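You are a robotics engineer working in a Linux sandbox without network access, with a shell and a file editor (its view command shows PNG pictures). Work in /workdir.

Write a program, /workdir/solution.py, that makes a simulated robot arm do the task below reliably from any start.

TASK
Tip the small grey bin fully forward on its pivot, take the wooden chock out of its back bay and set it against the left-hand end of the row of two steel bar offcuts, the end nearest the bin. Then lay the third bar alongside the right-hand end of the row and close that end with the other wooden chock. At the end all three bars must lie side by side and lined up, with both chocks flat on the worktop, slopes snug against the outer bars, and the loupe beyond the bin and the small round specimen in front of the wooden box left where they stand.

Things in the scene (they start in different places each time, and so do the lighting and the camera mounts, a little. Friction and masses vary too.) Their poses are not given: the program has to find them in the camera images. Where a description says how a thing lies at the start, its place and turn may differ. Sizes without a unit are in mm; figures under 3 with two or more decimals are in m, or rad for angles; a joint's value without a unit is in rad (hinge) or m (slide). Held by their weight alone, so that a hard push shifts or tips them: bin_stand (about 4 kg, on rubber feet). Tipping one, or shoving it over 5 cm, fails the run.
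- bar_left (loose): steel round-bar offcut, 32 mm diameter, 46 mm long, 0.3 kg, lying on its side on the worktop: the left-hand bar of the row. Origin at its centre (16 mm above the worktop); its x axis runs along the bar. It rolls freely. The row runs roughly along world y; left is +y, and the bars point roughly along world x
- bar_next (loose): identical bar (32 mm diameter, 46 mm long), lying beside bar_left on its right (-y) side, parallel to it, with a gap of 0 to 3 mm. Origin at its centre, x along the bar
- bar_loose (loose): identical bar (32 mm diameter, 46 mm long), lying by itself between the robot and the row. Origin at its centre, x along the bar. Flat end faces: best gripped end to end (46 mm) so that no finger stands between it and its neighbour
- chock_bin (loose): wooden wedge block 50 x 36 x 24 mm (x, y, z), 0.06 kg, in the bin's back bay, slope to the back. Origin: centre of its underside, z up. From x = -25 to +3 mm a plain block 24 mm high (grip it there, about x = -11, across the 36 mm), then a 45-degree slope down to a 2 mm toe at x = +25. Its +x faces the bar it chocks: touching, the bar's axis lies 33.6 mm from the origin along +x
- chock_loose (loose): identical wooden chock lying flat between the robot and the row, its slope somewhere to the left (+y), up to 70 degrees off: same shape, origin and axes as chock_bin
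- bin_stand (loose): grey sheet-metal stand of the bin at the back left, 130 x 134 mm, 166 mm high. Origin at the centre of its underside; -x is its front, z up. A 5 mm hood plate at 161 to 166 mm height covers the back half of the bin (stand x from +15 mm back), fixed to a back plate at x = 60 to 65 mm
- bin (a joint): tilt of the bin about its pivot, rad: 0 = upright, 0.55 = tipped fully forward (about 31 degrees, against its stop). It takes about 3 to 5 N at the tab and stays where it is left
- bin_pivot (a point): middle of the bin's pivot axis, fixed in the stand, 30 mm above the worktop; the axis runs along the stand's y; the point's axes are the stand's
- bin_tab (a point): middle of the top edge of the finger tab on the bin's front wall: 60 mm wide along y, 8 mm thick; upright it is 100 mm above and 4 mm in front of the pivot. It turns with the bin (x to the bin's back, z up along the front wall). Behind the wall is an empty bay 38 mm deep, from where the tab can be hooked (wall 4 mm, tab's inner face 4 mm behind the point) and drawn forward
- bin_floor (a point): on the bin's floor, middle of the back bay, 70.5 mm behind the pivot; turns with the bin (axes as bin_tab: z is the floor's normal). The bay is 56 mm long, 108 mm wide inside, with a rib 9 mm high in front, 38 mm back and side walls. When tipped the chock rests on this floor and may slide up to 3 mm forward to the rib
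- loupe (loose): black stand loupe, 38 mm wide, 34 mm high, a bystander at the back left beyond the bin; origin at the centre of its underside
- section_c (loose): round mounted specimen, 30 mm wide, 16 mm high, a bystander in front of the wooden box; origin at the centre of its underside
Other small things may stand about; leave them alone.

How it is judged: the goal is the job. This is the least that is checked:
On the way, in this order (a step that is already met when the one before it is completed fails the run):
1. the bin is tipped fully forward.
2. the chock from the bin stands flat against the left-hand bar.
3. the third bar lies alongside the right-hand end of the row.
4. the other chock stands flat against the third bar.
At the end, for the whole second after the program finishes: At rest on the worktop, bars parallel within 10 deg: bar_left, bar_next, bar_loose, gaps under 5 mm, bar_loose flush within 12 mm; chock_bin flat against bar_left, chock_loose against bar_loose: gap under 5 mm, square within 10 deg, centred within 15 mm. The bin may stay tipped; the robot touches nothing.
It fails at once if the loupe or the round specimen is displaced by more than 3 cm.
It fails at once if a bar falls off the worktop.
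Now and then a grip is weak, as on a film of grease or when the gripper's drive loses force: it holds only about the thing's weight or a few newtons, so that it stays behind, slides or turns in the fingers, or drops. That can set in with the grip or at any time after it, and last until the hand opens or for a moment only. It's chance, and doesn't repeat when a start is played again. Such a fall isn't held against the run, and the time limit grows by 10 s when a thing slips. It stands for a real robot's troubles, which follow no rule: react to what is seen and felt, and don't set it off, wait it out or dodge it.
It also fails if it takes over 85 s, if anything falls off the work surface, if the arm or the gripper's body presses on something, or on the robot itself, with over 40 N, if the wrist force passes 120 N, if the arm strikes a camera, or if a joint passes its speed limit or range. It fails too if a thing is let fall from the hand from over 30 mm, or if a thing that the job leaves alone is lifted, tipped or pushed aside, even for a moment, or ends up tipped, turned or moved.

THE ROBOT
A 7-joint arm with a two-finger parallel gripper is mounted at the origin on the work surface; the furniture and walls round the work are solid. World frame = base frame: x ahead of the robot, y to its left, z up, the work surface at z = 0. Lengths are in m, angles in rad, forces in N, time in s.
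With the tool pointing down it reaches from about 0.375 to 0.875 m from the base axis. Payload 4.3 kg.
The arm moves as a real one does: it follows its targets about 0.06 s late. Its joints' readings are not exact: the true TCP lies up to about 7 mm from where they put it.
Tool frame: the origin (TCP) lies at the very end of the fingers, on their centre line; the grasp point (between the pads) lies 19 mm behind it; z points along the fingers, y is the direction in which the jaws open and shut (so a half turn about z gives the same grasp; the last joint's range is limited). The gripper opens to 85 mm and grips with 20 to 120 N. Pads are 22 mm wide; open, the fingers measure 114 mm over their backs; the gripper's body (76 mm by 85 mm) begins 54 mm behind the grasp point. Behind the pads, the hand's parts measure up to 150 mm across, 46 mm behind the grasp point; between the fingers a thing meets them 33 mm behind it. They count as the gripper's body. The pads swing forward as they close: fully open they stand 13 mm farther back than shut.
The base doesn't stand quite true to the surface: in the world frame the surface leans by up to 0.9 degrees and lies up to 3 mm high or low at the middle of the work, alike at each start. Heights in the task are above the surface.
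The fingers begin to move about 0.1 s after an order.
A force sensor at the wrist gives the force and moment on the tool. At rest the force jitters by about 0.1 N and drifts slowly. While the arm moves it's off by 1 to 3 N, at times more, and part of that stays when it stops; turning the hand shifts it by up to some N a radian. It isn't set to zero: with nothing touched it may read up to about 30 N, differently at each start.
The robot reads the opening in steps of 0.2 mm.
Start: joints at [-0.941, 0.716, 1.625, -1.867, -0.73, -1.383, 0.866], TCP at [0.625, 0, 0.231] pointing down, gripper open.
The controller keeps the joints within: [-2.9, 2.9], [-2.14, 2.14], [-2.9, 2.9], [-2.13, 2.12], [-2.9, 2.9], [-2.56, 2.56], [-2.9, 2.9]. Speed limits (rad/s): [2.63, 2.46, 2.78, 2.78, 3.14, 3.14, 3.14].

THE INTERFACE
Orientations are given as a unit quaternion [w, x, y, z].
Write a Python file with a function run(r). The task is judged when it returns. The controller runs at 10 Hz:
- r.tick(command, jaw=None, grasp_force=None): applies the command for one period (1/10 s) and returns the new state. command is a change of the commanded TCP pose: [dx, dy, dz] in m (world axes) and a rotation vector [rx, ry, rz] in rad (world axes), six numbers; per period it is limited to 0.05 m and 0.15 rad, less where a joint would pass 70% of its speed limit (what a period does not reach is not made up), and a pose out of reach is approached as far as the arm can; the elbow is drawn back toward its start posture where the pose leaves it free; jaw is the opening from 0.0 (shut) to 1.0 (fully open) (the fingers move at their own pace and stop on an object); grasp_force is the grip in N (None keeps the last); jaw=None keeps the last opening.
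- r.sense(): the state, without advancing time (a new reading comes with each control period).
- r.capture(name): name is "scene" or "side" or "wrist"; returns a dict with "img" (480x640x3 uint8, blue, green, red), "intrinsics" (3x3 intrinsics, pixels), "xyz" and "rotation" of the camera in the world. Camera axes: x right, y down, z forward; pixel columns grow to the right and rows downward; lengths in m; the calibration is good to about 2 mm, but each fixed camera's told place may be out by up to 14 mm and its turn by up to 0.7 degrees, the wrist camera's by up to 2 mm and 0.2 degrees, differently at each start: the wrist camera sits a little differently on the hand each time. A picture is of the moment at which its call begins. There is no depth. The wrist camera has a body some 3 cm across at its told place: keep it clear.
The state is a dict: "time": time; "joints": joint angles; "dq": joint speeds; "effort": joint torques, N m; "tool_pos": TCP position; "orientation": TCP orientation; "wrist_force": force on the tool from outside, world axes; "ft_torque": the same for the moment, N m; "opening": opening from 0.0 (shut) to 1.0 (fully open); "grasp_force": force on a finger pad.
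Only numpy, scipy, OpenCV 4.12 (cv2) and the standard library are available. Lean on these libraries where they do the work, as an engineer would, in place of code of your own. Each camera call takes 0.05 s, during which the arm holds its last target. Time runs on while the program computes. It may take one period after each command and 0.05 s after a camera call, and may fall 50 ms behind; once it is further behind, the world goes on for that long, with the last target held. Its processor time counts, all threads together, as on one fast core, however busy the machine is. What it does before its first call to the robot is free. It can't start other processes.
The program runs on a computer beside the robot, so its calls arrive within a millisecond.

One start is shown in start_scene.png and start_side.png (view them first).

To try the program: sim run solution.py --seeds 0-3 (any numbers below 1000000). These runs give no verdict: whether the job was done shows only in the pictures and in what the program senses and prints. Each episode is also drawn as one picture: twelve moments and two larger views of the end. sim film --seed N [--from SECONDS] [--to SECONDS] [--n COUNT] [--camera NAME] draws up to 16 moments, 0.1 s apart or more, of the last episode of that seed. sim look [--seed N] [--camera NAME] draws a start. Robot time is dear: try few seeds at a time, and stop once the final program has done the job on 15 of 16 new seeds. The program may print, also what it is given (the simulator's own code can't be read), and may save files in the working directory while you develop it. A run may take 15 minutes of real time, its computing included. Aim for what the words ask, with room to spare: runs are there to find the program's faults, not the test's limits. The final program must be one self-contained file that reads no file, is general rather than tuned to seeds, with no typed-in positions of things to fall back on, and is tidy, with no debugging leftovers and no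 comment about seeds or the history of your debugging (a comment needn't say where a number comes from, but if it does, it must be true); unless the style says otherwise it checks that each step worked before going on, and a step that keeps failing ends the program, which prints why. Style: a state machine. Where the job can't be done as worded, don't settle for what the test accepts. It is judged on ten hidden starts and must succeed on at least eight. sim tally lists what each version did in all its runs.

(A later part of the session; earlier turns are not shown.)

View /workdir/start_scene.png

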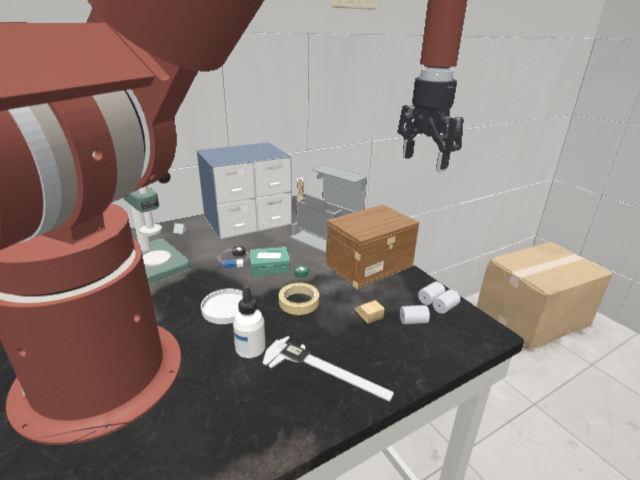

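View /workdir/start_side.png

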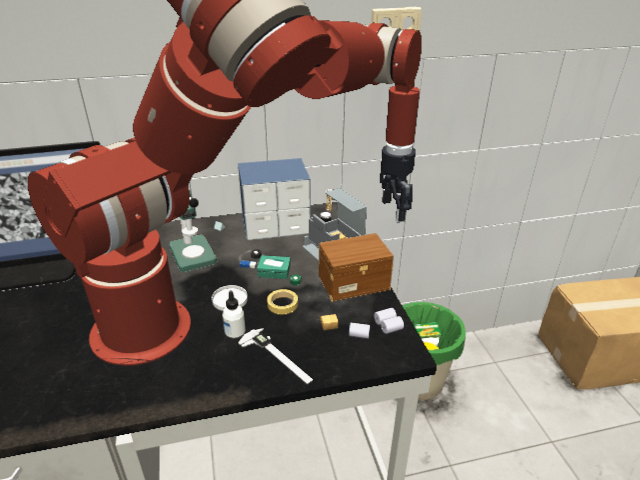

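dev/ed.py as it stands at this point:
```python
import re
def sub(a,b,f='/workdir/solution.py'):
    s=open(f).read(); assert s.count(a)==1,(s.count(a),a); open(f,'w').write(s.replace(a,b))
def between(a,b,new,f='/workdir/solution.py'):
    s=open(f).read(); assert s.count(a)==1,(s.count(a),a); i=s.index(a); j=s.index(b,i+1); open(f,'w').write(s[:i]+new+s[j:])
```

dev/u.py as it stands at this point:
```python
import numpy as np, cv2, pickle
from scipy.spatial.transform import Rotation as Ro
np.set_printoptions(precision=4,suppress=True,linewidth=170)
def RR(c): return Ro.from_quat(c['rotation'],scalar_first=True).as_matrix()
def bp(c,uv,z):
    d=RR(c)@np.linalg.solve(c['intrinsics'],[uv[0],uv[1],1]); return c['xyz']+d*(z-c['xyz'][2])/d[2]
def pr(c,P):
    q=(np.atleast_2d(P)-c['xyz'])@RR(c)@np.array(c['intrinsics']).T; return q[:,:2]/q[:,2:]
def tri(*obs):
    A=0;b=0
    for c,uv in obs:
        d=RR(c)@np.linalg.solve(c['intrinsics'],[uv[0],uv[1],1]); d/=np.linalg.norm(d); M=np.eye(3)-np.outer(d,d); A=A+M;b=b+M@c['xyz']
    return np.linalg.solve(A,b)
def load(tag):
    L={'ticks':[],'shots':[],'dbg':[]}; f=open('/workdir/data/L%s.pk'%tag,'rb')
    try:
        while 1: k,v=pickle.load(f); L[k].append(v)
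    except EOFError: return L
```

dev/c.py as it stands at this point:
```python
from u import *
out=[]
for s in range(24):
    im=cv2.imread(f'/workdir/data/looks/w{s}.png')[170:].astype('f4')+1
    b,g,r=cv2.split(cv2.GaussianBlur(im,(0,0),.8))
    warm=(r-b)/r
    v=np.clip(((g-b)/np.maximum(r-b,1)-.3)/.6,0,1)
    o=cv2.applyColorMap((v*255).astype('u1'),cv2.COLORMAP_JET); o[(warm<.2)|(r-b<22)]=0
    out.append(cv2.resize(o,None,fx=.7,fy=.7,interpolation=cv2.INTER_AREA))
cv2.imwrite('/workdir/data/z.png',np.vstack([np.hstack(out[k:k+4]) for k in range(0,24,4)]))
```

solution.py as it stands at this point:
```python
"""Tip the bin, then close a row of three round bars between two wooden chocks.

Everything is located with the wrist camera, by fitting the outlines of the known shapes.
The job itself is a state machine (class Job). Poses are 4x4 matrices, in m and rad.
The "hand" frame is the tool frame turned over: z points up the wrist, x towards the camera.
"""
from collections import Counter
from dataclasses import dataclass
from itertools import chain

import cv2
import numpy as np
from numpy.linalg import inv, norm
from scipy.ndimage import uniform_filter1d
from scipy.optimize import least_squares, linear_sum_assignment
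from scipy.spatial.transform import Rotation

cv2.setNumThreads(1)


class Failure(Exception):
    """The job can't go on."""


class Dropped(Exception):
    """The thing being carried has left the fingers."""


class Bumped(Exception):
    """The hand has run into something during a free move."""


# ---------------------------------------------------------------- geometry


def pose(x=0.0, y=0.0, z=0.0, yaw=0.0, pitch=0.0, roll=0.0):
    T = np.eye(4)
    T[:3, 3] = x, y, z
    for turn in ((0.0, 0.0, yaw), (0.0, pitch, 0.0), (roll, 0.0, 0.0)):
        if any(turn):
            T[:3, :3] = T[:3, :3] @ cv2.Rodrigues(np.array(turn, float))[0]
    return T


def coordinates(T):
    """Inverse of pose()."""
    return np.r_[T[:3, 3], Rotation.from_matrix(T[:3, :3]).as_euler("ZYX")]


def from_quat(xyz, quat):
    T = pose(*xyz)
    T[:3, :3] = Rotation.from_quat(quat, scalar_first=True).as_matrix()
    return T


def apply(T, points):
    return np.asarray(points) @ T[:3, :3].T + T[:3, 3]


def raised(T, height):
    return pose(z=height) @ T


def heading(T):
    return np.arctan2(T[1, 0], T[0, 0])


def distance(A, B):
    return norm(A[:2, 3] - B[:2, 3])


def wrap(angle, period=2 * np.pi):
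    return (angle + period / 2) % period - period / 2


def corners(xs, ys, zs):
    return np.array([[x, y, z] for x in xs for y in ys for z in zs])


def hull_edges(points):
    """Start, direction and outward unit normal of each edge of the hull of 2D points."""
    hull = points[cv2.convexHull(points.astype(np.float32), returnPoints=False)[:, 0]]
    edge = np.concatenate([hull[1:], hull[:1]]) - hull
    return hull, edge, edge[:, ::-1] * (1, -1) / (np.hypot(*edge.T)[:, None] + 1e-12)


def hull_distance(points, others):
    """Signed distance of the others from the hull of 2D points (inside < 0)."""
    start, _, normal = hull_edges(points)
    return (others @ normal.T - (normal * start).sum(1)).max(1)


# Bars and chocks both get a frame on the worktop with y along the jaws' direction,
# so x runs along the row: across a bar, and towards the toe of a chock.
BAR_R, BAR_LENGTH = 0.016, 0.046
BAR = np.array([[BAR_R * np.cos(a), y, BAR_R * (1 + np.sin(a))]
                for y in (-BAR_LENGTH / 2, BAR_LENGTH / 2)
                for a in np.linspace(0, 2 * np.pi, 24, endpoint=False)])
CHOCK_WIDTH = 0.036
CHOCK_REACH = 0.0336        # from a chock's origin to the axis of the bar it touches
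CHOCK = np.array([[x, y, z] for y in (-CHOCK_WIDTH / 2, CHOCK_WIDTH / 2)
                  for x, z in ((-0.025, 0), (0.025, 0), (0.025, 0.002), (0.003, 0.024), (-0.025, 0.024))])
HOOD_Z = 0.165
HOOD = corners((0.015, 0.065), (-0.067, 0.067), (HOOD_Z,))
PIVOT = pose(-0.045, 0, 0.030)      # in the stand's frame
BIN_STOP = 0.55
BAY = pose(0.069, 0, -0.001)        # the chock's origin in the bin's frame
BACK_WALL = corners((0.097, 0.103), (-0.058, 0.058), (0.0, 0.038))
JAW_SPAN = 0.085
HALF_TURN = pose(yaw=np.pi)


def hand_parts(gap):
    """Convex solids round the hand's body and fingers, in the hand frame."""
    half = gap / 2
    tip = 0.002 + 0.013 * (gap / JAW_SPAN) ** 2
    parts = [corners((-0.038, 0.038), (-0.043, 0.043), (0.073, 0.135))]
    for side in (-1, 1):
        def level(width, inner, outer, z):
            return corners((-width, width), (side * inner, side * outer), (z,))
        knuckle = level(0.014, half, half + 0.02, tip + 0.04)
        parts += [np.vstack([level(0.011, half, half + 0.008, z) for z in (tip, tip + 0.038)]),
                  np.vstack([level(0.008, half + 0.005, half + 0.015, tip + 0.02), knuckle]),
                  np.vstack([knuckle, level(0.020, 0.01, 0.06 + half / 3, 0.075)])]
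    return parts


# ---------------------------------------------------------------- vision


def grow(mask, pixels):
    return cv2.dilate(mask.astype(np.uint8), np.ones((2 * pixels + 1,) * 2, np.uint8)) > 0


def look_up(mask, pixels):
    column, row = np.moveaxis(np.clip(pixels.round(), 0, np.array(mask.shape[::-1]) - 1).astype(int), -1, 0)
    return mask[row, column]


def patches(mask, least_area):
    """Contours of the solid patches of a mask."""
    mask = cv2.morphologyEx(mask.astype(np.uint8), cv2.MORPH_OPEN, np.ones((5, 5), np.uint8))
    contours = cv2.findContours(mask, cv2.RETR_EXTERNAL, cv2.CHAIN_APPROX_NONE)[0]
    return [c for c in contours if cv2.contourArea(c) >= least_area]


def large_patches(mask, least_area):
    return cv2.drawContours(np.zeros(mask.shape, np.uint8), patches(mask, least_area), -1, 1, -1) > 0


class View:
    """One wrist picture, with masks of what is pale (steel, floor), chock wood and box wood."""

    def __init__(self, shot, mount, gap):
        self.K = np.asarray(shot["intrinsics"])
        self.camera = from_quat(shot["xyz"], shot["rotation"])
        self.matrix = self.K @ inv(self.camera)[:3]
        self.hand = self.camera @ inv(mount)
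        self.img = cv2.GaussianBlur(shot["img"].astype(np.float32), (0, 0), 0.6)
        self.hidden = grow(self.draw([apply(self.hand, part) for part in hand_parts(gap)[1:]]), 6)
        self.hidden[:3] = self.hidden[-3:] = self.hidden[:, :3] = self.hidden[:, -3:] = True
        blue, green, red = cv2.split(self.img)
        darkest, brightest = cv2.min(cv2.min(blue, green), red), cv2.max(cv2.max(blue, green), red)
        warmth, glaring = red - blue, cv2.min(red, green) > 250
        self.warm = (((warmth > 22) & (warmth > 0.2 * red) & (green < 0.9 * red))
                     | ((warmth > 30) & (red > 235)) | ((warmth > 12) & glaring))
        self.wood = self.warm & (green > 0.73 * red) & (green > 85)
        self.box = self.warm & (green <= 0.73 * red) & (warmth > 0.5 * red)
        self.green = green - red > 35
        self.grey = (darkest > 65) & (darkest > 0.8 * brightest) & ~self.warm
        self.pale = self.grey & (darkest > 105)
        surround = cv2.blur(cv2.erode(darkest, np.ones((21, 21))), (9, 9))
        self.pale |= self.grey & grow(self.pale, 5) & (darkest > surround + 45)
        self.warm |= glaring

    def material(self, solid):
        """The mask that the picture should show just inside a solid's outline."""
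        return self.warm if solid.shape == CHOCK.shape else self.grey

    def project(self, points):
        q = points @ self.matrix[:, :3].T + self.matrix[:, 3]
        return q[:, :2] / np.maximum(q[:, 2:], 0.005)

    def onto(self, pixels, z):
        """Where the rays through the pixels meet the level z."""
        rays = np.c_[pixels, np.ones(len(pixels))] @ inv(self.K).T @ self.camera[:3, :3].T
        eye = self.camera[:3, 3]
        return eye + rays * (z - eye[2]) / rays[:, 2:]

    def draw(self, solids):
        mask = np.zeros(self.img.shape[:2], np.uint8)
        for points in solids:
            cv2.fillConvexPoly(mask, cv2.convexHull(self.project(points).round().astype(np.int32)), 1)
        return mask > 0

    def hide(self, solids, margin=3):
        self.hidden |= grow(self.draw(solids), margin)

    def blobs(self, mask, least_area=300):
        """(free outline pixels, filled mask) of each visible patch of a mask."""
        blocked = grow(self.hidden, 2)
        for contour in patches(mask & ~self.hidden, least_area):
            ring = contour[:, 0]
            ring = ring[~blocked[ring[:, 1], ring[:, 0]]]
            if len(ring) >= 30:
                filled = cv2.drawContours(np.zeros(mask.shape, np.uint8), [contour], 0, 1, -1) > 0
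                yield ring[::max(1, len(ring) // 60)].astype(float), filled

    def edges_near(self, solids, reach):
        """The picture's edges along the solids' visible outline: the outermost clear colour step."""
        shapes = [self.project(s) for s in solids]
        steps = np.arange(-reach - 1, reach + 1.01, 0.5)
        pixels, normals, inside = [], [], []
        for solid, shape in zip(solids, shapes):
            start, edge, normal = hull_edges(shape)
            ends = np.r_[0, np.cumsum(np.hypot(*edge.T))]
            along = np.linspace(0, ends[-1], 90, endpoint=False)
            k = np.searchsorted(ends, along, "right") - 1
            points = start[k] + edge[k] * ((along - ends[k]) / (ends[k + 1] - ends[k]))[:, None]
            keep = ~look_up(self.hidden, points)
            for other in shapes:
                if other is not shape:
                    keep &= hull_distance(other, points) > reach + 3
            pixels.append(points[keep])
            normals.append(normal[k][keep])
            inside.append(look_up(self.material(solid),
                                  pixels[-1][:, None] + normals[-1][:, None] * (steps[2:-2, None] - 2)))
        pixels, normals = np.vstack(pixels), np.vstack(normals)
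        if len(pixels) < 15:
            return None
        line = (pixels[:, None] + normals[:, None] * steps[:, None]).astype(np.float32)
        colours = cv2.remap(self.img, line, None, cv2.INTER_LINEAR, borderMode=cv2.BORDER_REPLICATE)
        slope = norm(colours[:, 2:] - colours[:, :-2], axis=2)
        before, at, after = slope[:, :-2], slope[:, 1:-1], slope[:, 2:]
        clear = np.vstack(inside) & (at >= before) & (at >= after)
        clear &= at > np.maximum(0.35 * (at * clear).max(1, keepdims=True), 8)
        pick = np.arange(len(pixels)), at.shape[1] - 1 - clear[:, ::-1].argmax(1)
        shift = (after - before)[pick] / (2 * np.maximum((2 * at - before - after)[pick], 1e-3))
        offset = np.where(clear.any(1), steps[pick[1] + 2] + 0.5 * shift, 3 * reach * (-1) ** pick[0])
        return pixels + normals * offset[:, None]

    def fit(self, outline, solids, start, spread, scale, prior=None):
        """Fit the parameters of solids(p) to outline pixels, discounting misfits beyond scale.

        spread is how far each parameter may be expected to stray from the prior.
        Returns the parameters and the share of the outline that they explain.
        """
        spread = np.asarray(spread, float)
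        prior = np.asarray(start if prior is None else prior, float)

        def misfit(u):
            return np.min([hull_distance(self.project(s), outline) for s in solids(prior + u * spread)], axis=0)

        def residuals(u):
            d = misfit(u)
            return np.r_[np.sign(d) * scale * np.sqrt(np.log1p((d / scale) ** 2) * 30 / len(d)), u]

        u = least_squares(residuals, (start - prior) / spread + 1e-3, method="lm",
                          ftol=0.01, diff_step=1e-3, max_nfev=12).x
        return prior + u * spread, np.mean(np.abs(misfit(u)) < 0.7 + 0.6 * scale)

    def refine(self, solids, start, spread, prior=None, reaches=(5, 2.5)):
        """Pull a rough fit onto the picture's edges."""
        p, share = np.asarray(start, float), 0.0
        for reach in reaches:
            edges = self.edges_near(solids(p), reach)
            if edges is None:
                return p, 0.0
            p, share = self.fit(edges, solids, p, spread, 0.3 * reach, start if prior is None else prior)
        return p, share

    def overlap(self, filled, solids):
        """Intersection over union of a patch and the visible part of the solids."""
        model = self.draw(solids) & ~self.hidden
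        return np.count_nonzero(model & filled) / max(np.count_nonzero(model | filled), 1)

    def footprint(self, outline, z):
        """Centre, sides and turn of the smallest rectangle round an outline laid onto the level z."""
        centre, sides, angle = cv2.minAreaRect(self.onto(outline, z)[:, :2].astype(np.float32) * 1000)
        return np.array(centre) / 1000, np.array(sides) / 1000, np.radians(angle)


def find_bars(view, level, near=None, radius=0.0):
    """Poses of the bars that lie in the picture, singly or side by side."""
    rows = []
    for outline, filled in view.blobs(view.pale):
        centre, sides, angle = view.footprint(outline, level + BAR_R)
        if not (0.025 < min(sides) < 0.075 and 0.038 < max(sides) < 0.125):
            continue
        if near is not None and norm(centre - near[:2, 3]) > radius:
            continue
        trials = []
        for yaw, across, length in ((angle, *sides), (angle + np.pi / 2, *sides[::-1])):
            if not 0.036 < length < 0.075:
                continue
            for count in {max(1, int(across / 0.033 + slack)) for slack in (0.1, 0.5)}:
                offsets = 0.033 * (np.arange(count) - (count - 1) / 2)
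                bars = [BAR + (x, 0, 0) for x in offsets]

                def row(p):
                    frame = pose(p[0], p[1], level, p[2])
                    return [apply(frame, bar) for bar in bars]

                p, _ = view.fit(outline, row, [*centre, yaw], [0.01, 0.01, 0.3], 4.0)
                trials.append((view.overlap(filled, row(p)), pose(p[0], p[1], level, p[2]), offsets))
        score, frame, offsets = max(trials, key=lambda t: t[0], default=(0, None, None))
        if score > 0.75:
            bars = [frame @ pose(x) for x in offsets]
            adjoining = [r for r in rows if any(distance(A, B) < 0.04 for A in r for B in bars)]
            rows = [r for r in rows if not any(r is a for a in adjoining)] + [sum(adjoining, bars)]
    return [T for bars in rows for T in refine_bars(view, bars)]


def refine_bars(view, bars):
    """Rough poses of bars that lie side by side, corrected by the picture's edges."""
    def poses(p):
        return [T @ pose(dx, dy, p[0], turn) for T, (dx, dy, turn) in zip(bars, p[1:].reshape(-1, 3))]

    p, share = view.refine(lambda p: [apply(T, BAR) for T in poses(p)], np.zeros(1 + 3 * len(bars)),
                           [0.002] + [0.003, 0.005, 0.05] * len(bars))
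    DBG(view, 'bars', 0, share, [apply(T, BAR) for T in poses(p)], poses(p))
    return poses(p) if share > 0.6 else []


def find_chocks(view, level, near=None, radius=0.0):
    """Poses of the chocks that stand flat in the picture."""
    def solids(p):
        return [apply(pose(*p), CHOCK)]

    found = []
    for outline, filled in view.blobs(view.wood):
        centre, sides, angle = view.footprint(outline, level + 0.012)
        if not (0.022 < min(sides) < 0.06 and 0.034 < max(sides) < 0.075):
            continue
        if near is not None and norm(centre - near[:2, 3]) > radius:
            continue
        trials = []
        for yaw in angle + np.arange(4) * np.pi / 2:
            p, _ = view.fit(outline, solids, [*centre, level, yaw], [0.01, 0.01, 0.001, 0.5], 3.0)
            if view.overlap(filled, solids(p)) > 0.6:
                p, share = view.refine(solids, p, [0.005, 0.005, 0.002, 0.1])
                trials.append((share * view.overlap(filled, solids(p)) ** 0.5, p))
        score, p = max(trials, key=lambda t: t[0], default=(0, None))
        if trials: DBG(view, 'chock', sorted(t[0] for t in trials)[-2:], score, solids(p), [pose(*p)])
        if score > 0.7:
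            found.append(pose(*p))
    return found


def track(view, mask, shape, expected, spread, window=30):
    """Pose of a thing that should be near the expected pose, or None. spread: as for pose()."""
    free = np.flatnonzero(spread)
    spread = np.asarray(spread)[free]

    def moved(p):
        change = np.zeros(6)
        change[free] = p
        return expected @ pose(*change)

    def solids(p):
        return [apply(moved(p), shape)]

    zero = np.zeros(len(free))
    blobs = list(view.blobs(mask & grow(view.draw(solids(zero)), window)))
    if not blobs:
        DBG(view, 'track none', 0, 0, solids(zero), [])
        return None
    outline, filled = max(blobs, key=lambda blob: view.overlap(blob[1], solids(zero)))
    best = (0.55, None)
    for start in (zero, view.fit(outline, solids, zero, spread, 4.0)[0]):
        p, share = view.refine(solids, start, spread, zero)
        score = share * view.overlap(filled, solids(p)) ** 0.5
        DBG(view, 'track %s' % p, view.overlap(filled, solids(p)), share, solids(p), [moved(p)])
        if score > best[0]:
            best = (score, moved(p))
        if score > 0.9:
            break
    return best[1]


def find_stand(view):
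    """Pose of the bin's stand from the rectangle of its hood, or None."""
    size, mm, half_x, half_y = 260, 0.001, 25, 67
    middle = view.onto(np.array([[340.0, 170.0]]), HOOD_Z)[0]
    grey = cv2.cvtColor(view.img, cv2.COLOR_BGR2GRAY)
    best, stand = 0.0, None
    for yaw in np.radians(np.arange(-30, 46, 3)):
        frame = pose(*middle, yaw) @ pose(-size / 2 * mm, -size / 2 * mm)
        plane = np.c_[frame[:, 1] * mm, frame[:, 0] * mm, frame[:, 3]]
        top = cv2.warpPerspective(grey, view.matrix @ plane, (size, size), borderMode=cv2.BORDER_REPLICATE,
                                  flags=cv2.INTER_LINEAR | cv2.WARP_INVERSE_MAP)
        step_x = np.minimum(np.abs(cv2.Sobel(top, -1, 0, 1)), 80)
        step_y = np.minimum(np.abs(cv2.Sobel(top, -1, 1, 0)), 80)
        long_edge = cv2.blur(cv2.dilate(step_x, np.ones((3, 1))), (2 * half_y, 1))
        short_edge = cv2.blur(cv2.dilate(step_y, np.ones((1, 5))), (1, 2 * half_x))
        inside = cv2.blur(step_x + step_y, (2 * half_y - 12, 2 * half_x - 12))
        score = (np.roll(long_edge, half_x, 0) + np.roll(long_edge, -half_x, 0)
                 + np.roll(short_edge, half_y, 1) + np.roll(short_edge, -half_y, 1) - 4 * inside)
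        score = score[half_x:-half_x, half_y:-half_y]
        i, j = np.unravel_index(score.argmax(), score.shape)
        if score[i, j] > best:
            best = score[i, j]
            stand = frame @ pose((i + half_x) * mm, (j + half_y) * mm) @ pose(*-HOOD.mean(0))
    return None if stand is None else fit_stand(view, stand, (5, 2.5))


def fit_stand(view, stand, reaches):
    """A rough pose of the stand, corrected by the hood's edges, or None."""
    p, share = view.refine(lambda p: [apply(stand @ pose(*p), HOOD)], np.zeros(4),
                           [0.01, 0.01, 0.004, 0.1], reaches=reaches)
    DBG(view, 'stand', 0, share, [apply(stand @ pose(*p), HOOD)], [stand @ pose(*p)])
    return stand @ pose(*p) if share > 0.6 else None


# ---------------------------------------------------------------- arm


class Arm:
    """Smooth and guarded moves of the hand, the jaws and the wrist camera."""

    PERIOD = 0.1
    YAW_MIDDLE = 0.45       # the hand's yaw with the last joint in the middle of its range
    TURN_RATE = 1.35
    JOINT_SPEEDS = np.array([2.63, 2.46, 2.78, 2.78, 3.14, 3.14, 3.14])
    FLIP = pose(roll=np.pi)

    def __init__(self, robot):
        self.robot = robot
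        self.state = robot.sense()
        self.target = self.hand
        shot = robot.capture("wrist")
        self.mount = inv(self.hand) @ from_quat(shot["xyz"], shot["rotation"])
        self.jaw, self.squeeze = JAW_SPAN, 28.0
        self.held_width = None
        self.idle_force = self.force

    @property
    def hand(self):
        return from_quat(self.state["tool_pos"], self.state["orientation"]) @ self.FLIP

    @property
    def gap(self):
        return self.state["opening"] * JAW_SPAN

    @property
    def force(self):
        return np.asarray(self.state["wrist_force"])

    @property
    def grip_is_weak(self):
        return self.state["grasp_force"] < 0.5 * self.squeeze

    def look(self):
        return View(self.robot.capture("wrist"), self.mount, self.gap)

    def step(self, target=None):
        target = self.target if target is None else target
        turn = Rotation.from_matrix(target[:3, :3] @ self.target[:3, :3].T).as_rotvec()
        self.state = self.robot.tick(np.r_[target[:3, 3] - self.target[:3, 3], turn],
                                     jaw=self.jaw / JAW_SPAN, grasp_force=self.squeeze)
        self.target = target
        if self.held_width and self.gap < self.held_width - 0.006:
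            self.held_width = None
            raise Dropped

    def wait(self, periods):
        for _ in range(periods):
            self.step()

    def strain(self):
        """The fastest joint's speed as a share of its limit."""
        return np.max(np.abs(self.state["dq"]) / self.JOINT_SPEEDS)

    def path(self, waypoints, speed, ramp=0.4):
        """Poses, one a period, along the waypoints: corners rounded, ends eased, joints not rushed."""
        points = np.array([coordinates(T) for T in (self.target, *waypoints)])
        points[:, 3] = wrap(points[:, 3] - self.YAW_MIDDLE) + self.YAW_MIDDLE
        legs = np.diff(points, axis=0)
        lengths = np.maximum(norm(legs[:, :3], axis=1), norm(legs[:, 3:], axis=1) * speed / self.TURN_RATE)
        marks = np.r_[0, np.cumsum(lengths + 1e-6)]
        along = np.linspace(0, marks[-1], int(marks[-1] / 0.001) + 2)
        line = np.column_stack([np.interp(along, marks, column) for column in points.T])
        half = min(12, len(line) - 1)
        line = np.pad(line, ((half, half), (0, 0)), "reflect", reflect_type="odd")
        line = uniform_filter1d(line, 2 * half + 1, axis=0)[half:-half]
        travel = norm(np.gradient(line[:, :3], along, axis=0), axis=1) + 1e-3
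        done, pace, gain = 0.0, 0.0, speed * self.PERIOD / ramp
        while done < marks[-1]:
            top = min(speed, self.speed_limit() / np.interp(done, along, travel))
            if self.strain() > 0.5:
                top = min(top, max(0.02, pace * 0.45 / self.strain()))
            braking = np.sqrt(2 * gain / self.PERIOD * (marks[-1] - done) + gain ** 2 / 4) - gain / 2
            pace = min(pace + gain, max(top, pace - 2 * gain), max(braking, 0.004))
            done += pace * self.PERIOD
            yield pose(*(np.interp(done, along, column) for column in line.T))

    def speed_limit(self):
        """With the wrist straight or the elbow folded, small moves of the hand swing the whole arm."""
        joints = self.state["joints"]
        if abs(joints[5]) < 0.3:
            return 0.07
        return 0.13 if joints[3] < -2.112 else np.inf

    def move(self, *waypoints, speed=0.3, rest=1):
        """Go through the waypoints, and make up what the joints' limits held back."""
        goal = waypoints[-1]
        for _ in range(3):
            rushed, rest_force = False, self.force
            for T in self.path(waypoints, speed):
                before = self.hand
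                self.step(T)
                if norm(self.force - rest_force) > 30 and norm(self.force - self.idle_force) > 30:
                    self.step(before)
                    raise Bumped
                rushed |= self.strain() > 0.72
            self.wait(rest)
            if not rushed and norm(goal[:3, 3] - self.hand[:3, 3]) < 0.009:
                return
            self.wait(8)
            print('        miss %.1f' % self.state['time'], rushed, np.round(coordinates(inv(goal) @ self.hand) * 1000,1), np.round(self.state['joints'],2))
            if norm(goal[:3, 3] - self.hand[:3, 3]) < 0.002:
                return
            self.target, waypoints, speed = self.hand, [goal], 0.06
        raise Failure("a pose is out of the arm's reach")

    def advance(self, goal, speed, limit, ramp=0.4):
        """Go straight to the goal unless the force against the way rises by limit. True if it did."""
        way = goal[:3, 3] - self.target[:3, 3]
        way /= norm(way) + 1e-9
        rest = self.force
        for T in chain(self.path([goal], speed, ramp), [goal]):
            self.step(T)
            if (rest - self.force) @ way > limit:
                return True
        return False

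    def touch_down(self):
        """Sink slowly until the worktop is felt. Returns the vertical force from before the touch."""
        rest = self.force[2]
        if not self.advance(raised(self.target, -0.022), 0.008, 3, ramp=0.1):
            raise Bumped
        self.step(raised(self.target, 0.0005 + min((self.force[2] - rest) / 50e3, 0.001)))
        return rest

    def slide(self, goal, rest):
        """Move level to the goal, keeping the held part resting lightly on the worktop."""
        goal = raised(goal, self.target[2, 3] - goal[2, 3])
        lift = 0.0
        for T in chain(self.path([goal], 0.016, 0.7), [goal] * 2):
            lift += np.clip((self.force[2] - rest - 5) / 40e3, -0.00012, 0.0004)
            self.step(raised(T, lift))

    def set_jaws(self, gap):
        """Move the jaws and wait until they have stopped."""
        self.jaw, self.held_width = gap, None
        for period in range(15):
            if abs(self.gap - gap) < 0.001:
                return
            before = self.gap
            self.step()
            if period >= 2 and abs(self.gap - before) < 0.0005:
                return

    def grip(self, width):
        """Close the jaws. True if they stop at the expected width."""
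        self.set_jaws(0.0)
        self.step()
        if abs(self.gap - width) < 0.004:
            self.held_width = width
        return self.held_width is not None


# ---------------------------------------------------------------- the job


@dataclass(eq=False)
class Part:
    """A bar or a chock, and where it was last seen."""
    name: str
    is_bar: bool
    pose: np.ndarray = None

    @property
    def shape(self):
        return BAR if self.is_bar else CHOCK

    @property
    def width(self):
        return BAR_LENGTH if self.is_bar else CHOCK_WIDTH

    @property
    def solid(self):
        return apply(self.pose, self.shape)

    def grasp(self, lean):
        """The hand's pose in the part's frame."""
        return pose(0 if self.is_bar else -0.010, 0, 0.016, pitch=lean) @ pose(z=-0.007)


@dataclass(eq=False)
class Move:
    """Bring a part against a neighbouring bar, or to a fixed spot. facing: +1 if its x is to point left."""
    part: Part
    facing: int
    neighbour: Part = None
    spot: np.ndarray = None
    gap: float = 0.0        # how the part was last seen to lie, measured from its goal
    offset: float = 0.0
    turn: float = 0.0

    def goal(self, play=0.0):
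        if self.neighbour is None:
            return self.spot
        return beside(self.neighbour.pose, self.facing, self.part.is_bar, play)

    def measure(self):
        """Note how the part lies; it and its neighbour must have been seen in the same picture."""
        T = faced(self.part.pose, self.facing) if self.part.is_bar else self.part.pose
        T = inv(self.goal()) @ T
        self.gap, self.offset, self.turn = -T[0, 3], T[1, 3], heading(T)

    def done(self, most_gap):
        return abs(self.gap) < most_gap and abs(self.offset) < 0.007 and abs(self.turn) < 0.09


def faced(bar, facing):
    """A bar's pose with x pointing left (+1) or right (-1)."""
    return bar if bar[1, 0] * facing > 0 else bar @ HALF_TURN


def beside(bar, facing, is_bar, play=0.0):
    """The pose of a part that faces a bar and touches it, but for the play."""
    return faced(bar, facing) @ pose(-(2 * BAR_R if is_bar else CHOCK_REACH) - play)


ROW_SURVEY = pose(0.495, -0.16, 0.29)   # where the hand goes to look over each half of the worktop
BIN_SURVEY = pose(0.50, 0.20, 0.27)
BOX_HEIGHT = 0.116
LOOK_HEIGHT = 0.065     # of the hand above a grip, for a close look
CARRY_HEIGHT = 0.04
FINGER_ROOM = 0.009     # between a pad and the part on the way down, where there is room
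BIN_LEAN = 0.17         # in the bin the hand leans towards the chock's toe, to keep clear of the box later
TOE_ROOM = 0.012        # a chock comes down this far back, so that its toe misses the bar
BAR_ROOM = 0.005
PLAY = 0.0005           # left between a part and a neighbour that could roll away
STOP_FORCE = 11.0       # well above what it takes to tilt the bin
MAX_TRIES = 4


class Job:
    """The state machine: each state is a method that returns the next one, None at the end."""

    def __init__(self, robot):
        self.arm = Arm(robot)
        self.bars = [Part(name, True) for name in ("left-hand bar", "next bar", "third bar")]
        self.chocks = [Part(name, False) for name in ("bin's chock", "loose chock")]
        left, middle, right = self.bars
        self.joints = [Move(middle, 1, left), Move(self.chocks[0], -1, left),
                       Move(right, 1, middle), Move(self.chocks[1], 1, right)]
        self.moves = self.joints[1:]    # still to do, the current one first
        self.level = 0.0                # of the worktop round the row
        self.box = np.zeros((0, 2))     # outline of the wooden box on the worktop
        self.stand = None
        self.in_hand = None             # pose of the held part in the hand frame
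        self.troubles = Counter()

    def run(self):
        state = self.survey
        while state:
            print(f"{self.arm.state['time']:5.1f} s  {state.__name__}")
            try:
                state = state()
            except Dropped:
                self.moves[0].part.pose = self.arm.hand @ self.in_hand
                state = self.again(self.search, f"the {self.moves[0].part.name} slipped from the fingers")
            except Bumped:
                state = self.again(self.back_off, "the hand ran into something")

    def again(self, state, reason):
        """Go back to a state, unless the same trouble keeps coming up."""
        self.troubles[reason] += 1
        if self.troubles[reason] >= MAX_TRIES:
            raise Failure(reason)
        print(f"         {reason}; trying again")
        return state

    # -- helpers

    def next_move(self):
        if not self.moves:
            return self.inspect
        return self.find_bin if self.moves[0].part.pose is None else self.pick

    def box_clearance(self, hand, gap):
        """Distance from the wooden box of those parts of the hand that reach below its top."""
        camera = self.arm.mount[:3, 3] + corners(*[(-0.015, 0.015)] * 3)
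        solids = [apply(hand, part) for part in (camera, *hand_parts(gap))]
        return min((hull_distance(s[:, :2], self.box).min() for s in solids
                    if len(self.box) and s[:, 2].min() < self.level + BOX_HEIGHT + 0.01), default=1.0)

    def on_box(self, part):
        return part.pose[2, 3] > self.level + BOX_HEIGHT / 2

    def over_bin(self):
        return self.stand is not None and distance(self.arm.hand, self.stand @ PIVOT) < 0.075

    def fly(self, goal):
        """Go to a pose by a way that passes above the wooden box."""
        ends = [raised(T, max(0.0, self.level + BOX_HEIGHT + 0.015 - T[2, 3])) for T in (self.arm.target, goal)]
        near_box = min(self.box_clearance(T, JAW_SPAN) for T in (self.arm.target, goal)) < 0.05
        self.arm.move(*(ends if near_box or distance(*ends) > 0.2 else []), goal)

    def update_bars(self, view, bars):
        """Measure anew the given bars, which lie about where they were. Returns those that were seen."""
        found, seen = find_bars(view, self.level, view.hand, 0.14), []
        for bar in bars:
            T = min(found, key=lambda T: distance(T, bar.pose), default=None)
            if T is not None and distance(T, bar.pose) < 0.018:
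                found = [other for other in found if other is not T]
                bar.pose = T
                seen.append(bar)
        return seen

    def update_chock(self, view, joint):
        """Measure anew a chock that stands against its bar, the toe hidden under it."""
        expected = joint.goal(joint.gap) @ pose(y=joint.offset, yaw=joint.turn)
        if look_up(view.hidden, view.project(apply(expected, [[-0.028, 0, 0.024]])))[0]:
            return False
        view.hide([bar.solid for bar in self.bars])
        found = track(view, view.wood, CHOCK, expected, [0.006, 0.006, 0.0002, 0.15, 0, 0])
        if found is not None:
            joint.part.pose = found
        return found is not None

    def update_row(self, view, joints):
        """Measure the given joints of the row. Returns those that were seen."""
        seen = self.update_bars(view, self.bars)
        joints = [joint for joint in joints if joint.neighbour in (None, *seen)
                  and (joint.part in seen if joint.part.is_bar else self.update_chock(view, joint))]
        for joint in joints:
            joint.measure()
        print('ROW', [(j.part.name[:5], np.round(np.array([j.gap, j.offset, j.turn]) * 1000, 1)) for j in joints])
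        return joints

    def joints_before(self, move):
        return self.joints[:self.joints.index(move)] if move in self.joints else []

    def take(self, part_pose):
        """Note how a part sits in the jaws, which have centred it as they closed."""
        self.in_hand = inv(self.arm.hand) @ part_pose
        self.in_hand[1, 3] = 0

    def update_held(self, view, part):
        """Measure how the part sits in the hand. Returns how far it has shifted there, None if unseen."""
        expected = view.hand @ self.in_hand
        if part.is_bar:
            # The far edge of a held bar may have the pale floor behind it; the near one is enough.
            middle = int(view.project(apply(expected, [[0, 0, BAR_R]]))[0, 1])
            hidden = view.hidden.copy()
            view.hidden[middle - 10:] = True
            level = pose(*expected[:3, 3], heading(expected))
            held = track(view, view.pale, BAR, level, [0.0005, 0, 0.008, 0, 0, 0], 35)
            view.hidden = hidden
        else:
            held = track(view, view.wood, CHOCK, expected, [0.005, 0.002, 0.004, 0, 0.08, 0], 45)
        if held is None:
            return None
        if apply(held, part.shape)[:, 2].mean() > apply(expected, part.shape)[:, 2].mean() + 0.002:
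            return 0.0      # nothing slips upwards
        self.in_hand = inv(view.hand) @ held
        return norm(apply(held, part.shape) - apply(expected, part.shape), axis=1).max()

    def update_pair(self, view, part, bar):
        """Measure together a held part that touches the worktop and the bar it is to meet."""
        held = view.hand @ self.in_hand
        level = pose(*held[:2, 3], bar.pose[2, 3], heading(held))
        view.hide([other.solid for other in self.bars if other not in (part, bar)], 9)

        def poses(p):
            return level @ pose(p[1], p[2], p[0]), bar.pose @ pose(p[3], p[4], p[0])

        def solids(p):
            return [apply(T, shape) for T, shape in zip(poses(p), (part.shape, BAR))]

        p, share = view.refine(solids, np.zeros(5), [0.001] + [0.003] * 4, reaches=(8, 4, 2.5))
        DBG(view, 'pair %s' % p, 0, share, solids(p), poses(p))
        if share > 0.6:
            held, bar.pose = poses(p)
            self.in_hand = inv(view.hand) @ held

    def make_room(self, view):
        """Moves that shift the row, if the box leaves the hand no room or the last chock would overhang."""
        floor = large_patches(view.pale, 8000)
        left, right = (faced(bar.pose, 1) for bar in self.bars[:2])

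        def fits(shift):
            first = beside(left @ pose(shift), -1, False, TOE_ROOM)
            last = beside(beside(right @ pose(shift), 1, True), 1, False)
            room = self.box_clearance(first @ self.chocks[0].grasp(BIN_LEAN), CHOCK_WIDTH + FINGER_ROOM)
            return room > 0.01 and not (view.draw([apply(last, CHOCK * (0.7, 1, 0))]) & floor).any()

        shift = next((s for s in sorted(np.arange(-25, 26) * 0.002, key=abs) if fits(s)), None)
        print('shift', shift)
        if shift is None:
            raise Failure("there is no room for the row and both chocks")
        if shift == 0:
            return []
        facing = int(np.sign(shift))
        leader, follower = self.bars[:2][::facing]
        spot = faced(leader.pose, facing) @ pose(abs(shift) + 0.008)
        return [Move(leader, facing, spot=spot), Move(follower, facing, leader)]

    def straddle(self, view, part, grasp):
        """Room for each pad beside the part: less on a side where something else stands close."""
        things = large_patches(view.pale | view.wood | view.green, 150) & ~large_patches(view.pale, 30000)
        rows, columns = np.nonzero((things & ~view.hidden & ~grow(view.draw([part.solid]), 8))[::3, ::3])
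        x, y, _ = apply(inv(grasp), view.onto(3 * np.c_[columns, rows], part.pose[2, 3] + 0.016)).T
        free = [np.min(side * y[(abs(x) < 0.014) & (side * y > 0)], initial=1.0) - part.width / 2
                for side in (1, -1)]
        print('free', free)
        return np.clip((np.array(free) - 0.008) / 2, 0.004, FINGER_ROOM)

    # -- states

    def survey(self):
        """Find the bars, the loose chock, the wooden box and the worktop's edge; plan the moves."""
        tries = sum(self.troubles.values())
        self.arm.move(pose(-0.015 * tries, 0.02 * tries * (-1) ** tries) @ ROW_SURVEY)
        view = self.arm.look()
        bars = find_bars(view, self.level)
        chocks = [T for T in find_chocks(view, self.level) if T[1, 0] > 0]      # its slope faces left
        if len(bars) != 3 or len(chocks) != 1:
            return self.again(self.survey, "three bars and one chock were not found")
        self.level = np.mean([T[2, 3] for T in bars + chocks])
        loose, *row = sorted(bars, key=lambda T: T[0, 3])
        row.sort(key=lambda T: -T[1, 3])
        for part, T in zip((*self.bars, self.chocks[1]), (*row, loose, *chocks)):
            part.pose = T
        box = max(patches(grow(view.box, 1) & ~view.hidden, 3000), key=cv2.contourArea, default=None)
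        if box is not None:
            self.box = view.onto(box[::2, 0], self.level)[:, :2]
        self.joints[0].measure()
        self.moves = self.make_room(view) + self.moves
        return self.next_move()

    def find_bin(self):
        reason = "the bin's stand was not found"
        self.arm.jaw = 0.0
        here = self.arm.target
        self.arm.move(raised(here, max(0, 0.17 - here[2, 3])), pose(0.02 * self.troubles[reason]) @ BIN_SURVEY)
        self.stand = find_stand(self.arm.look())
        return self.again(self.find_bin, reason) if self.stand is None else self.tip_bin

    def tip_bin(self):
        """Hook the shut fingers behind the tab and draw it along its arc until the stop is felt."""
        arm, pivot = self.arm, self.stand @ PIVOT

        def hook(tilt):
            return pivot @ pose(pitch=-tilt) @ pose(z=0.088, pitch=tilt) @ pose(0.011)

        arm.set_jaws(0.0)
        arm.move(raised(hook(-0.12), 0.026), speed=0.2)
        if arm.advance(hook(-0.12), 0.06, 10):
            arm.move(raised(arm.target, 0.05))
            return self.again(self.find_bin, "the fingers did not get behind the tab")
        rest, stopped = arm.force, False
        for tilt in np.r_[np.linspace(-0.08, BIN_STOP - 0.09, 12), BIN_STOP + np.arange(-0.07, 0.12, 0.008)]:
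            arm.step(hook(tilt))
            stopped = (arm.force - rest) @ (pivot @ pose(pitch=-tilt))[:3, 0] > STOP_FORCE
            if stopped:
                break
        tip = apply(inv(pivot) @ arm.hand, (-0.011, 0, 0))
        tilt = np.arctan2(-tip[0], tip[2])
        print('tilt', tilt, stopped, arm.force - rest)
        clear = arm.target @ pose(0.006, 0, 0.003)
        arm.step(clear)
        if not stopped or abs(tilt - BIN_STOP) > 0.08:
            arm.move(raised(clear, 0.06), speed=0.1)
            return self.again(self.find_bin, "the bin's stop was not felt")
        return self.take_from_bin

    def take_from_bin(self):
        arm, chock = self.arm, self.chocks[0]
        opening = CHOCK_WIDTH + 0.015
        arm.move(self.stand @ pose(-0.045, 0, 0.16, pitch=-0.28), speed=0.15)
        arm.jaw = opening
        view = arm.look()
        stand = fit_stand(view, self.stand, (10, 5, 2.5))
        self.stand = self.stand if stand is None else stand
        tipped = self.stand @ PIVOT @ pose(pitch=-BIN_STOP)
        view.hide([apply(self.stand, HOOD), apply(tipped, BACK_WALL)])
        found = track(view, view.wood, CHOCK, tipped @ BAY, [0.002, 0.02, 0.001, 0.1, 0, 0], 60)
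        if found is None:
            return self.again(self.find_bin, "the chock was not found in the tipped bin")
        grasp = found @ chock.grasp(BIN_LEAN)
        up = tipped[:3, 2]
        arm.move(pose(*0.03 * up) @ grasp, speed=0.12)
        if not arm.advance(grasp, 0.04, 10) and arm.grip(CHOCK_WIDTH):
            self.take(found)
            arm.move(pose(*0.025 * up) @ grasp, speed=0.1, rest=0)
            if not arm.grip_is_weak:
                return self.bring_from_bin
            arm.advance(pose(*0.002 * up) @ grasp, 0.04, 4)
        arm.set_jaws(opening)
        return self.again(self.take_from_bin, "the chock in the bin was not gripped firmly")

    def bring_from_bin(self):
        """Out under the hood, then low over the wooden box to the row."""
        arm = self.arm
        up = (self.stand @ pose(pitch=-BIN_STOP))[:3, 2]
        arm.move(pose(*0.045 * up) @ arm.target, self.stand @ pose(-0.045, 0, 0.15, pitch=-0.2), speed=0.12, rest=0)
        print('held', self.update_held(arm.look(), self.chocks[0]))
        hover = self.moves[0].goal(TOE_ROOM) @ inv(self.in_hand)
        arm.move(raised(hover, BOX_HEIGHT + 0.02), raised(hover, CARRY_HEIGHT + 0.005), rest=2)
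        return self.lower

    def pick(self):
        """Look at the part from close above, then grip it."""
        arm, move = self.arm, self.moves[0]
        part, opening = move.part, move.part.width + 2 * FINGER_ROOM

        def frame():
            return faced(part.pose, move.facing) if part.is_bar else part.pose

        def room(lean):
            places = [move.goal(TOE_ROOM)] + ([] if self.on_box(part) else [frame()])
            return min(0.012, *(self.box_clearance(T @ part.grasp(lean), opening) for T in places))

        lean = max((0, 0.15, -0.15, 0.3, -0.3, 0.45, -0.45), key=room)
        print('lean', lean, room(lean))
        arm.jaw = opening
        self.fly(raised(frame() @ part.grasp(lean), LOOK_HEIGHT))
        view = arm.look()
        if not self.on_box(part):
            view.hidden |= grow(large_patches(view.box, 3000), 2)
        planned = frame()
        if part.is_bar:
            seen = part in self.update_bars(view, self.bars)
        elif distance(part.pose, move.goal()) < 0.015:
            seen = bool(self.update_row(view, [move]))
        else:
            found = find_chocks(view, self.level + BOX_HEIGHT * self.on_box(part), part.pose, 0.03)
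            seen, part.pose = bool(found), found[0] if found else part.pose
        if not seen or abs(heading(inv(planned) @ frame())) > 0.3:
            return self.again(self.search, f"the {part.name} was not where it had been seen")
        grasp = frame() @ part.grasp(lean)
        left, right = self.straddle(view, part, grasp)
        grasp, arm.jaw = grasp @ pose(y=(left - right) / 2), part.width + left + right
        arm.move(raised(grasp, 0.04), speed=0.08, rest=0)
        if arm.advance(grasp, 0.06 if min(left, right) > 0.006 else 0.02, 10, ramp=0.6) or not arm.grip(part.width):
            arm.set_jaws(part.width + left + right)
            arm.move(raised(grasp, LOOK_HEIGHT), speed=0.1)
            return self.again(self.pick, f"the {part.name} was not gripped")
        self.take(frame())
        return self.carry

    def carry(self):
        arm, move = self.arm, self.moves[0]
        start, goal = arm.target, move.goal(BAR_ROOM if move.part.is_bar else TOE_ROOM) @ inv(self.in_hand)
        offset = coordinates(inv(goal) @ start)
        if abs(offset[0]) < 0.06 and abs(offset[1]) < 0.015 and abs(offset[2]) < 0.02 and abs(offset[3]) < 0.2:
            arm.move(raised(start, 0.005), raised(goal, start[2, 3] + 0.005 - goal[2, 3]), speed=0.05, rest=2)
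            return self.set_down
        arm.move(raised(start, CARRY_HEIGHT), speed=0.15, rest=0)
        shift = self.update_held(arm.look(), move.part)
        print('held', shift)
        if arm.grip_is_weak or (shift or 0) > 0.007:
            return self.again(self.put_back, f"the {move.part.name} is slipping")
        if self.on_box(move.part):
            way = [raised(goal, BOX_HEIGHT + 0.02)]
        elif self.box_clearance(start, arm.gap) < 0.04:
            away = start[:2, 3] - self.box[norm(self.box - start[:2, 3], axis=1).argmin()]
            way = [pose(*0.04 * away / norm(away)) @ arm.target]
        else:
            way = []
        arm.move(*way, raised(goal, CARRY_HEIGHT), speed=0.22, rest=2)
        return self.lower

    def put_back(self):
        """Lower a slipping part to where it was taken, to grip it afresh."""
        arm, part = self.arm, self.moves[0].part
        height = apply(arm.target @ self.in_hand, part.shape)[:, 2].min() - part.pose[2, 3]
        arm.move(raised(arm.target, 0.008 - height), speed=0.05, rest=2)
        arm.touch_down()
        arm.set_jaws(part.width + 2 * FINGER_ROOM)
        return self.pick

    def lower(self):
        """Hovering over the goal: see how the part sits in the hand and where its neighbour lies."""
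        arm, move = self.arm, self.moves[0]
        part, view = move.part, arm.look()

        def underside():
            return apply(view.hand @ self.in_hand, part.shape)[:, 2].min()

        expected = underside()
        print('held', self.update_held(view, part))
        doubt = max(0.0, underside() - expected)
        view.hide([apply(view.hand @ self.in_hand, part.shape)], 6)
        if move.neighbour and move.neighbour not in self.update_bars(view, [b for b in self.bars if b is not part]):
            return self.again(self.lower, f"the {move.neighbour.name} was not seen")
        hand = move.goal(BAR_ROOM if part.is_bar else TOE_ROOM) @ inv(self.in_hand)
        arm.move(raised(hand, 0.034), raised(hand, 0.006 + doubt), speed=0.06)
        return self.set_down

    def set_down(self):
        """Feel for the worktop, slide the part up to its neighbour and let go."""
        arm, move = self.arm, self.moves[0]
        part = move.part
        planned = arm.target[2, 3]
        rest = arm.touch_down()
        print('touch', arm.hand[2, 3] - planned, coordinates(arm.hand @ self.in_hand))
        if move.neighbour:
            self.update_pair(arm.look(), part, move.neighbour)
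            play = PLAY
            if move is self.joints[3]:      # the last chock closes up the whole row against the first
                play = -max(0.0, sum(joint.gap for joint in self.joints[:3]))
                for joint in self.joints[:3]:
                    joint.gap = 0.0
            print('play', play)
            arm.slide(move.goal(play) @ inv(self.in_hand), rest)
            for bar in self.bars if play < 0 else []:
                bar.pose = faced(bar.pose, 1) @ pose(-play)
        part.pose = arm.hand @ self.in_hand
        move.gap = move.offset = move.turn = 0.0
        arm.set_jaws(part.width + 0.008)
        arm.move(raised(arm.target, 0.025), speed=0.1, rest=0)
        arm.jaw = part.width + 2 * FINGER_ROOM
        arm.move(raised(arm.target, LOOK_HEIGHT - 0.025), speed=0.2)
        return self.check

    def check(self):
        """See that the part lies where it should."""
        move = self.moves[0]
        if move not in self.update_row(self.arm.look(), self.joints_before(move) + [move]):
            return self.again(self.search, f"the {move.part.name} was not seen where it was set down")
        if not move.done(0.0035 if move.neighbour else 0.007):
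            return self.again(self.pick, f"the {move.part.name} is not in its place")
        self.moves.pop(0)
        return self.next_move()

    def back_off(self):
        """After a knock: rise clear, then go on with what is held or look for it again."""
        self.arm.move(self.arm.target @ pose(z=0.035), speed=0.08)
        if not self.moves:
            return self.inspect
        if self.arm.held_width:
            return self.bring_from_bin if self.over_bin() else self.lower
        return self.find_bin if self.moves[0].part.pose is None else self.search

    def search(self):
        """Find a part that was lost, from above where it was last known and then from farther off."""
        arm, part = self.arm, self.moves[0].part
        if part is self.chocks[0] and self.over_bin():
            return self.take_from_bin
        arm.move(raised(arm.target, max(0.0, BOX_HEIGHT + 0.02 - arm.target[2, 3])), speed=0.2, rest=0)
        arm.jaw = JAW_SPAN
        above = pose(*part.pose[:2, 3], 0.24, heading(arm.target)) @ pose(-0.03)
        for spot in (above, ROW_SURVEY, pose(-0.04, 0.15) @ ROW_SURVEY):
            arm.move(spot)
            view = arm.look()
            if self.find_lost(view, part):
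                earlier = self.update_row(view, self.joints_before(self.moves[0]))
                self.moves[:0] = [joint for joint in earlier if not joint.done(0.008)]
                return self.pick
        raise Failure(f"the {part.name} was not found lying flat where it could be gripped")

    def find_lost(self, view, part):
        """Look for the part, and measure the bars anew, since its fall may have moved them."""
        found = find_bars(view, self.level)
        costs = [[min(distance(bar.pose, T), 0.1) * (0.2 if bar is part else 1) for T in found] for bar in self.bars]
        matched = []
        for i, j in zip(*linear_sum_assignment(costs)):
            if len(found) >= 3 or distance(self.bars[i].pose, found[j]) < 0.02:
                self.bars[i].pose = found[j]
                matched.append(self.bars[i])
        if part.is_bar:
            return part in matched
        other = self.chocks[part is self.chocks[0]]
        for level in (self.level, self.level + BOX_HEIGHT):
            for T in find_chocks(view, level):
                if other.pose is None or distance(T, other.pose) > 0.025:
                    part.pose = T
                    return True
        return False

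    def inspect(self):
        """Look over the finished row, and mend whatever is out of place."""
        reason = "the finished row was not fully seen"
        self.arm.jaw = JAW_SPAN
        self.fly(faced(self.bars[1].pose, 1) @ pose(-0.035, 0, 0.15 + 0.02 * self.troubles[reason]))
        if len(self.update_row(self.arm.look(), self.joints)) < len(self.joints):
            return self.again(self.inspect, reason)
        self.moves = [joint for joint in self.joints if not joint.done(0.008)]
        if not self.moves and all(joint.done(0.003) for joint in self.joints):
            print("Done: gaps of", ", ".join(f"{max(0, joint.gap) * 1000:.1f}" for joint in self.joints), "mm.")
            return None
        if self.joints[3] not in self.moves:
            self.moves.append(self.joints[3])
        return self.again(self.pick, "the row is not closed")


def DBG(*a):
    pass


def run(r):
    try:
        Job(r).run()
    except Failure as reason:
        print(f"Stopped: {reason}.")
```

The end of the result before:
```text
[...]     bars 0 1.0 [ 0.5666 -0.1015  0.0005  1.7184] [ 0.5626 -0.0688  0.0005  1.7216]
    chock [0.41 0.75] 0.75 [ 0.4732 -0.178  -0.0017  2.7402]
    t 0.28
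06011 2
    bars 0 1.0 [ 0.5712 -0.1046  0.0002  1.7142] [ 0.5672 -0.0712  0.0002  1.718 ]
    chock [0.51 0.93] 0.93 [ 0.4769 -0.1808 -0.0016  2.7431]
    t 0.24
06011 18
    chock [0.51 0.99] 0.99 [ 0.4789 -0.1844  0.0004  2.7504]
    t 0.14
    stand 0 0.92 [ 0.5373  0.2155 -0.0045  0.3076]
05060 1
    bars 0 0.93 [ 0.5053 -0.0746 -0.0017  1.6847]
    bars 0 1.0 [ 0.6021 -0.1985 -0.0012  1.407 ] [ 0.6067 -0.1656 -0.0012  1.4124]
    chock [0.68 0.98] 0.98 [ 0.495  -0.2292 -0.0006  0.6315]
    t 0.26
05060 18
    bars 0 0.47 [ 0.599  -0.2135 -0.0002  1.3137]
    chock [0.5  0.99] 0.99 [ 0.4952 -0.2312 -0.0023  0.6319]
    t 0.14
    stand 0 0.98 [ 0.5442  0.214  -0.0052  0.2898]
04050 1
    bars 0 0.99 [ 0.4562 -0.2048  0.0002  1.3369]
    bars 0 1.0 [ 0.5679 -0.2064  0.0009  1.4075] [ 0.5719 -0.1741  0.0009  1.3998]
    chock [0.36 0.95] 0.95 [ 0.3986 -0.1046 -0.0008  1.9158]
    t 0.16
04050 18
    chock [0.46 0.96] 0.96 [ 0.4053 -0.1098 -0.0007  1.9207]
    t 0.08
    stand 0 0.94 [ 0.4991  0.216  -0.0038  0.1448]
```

```bash
cd /workdir/dev; cat > e5.py <<'E'
from ed import *
sub('''    def hide(self, solids, margin=3):
        self.hidden |= grow(self.draw(solids), margin)
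''','''    def without(self, mask, margin=3):
        """The same view with more of it left out of account."""
        view = copy(self)
        view.hidden = self.hidden | grow(mask, margin)
        return view
''')
sub("from dataclasses","from copy import copy\nfrom dataclasses")
sub("        view.hide([bar.solid for bar in self.bars])\n        found = track","        view = view.without(view.draw([bar.solid for bar in self.bars]))\n        found = track")
sub("view.hide([other.solid for other in self.bars if other not in (part, bar)], 9)","view = view.without(view.draw([other.solid for other in self.bars if other not in (part, bar)]), 9)")
sub("view.hide([apply(self.stand, HOOD), apply(tipped, BACK_WALL)])","view = view.without(view.draw([apply(self.stand, HOOD), apply(tipped, BACK_WALL)]))")
sub("view.hide([apply(view.hand @ self.in_hand, part.shape)], 6)","view = view.without(view.draw([apply(view.hand @ self.in_hand, part.shape)]), 6)")
sub("view.hidden |= grow(large_patches(view.box, 3000), 2)","view = view.without(large_patches(view.box, 3000), 2)")
between("            middle = int(view.project","        else:\n            held = track(view, view.wood",'''            beyond = np.zeros_like(view.hidden)
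            beyond[int(view.project(apply(expected, [[0, 0, BAR_R]]))[0, 1]):] = True
            level = pose(*expected[:3, 3], heading(expected))
            held = track(view.without(beyond, 10), view.pale, BAR, level, [0.0005, 0, 0.008, 0, 0, 0], 35)
''')
sub("        for level in (self.level, self.level + BOX_HEIGHT):","        view = view.without(view.draw([bar.solid for bar in matched]))\n        for level in (self.level, self.level + BOX_HEIGHT):")
sub("view = view.without(view.draw([bar.solid for bar in self.bars]))\n        found = track(view,","view = view.without(view.draw([bar.solid for bar in self.bars]))\n        found = track(view,")
E
python3 e5.py; grep -n "\.hide" ../solution.py; cat > f.py <<'E'
import sys; sys.path.insert(0,'/workdir')
from u import *
from solution import *
L=load('06011'); c,s=L['shots'][0]; mount=inv(from_quat(s['tool_pos'],s['orientation'])@Arm.FLIP)@from_quat(c['xyz'],c['rotation'])
c,s=L['shots'][1]; v=View(c,mount,.085); T=find_chocks(v,0)[0]; so=[apply(T,CHOCK)]; o=v.project(so[0]).mean(0).astype(int)-40
im=cv2.resize(c['img'][o[1]:o[1]+80,o[0]:o[0]+80],None,fx=10,fy=10,interpolation=cv2.INTER_CUBIC)
for q in v.edges_near(so,2.5): cv2.circle(im,tuple(((q-o+.5)*10).astype(int)),3,(0,255,0),-1)
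for q in v.project(so[0]): cv2.circle(im,tuple(((q-o+.5)*10).astype(int)),4,(0,0,255),-1)
cv2.imwrite('/workdir/data/z.png',im)
E
python3 f.py
```

View /workdir/data/z.png

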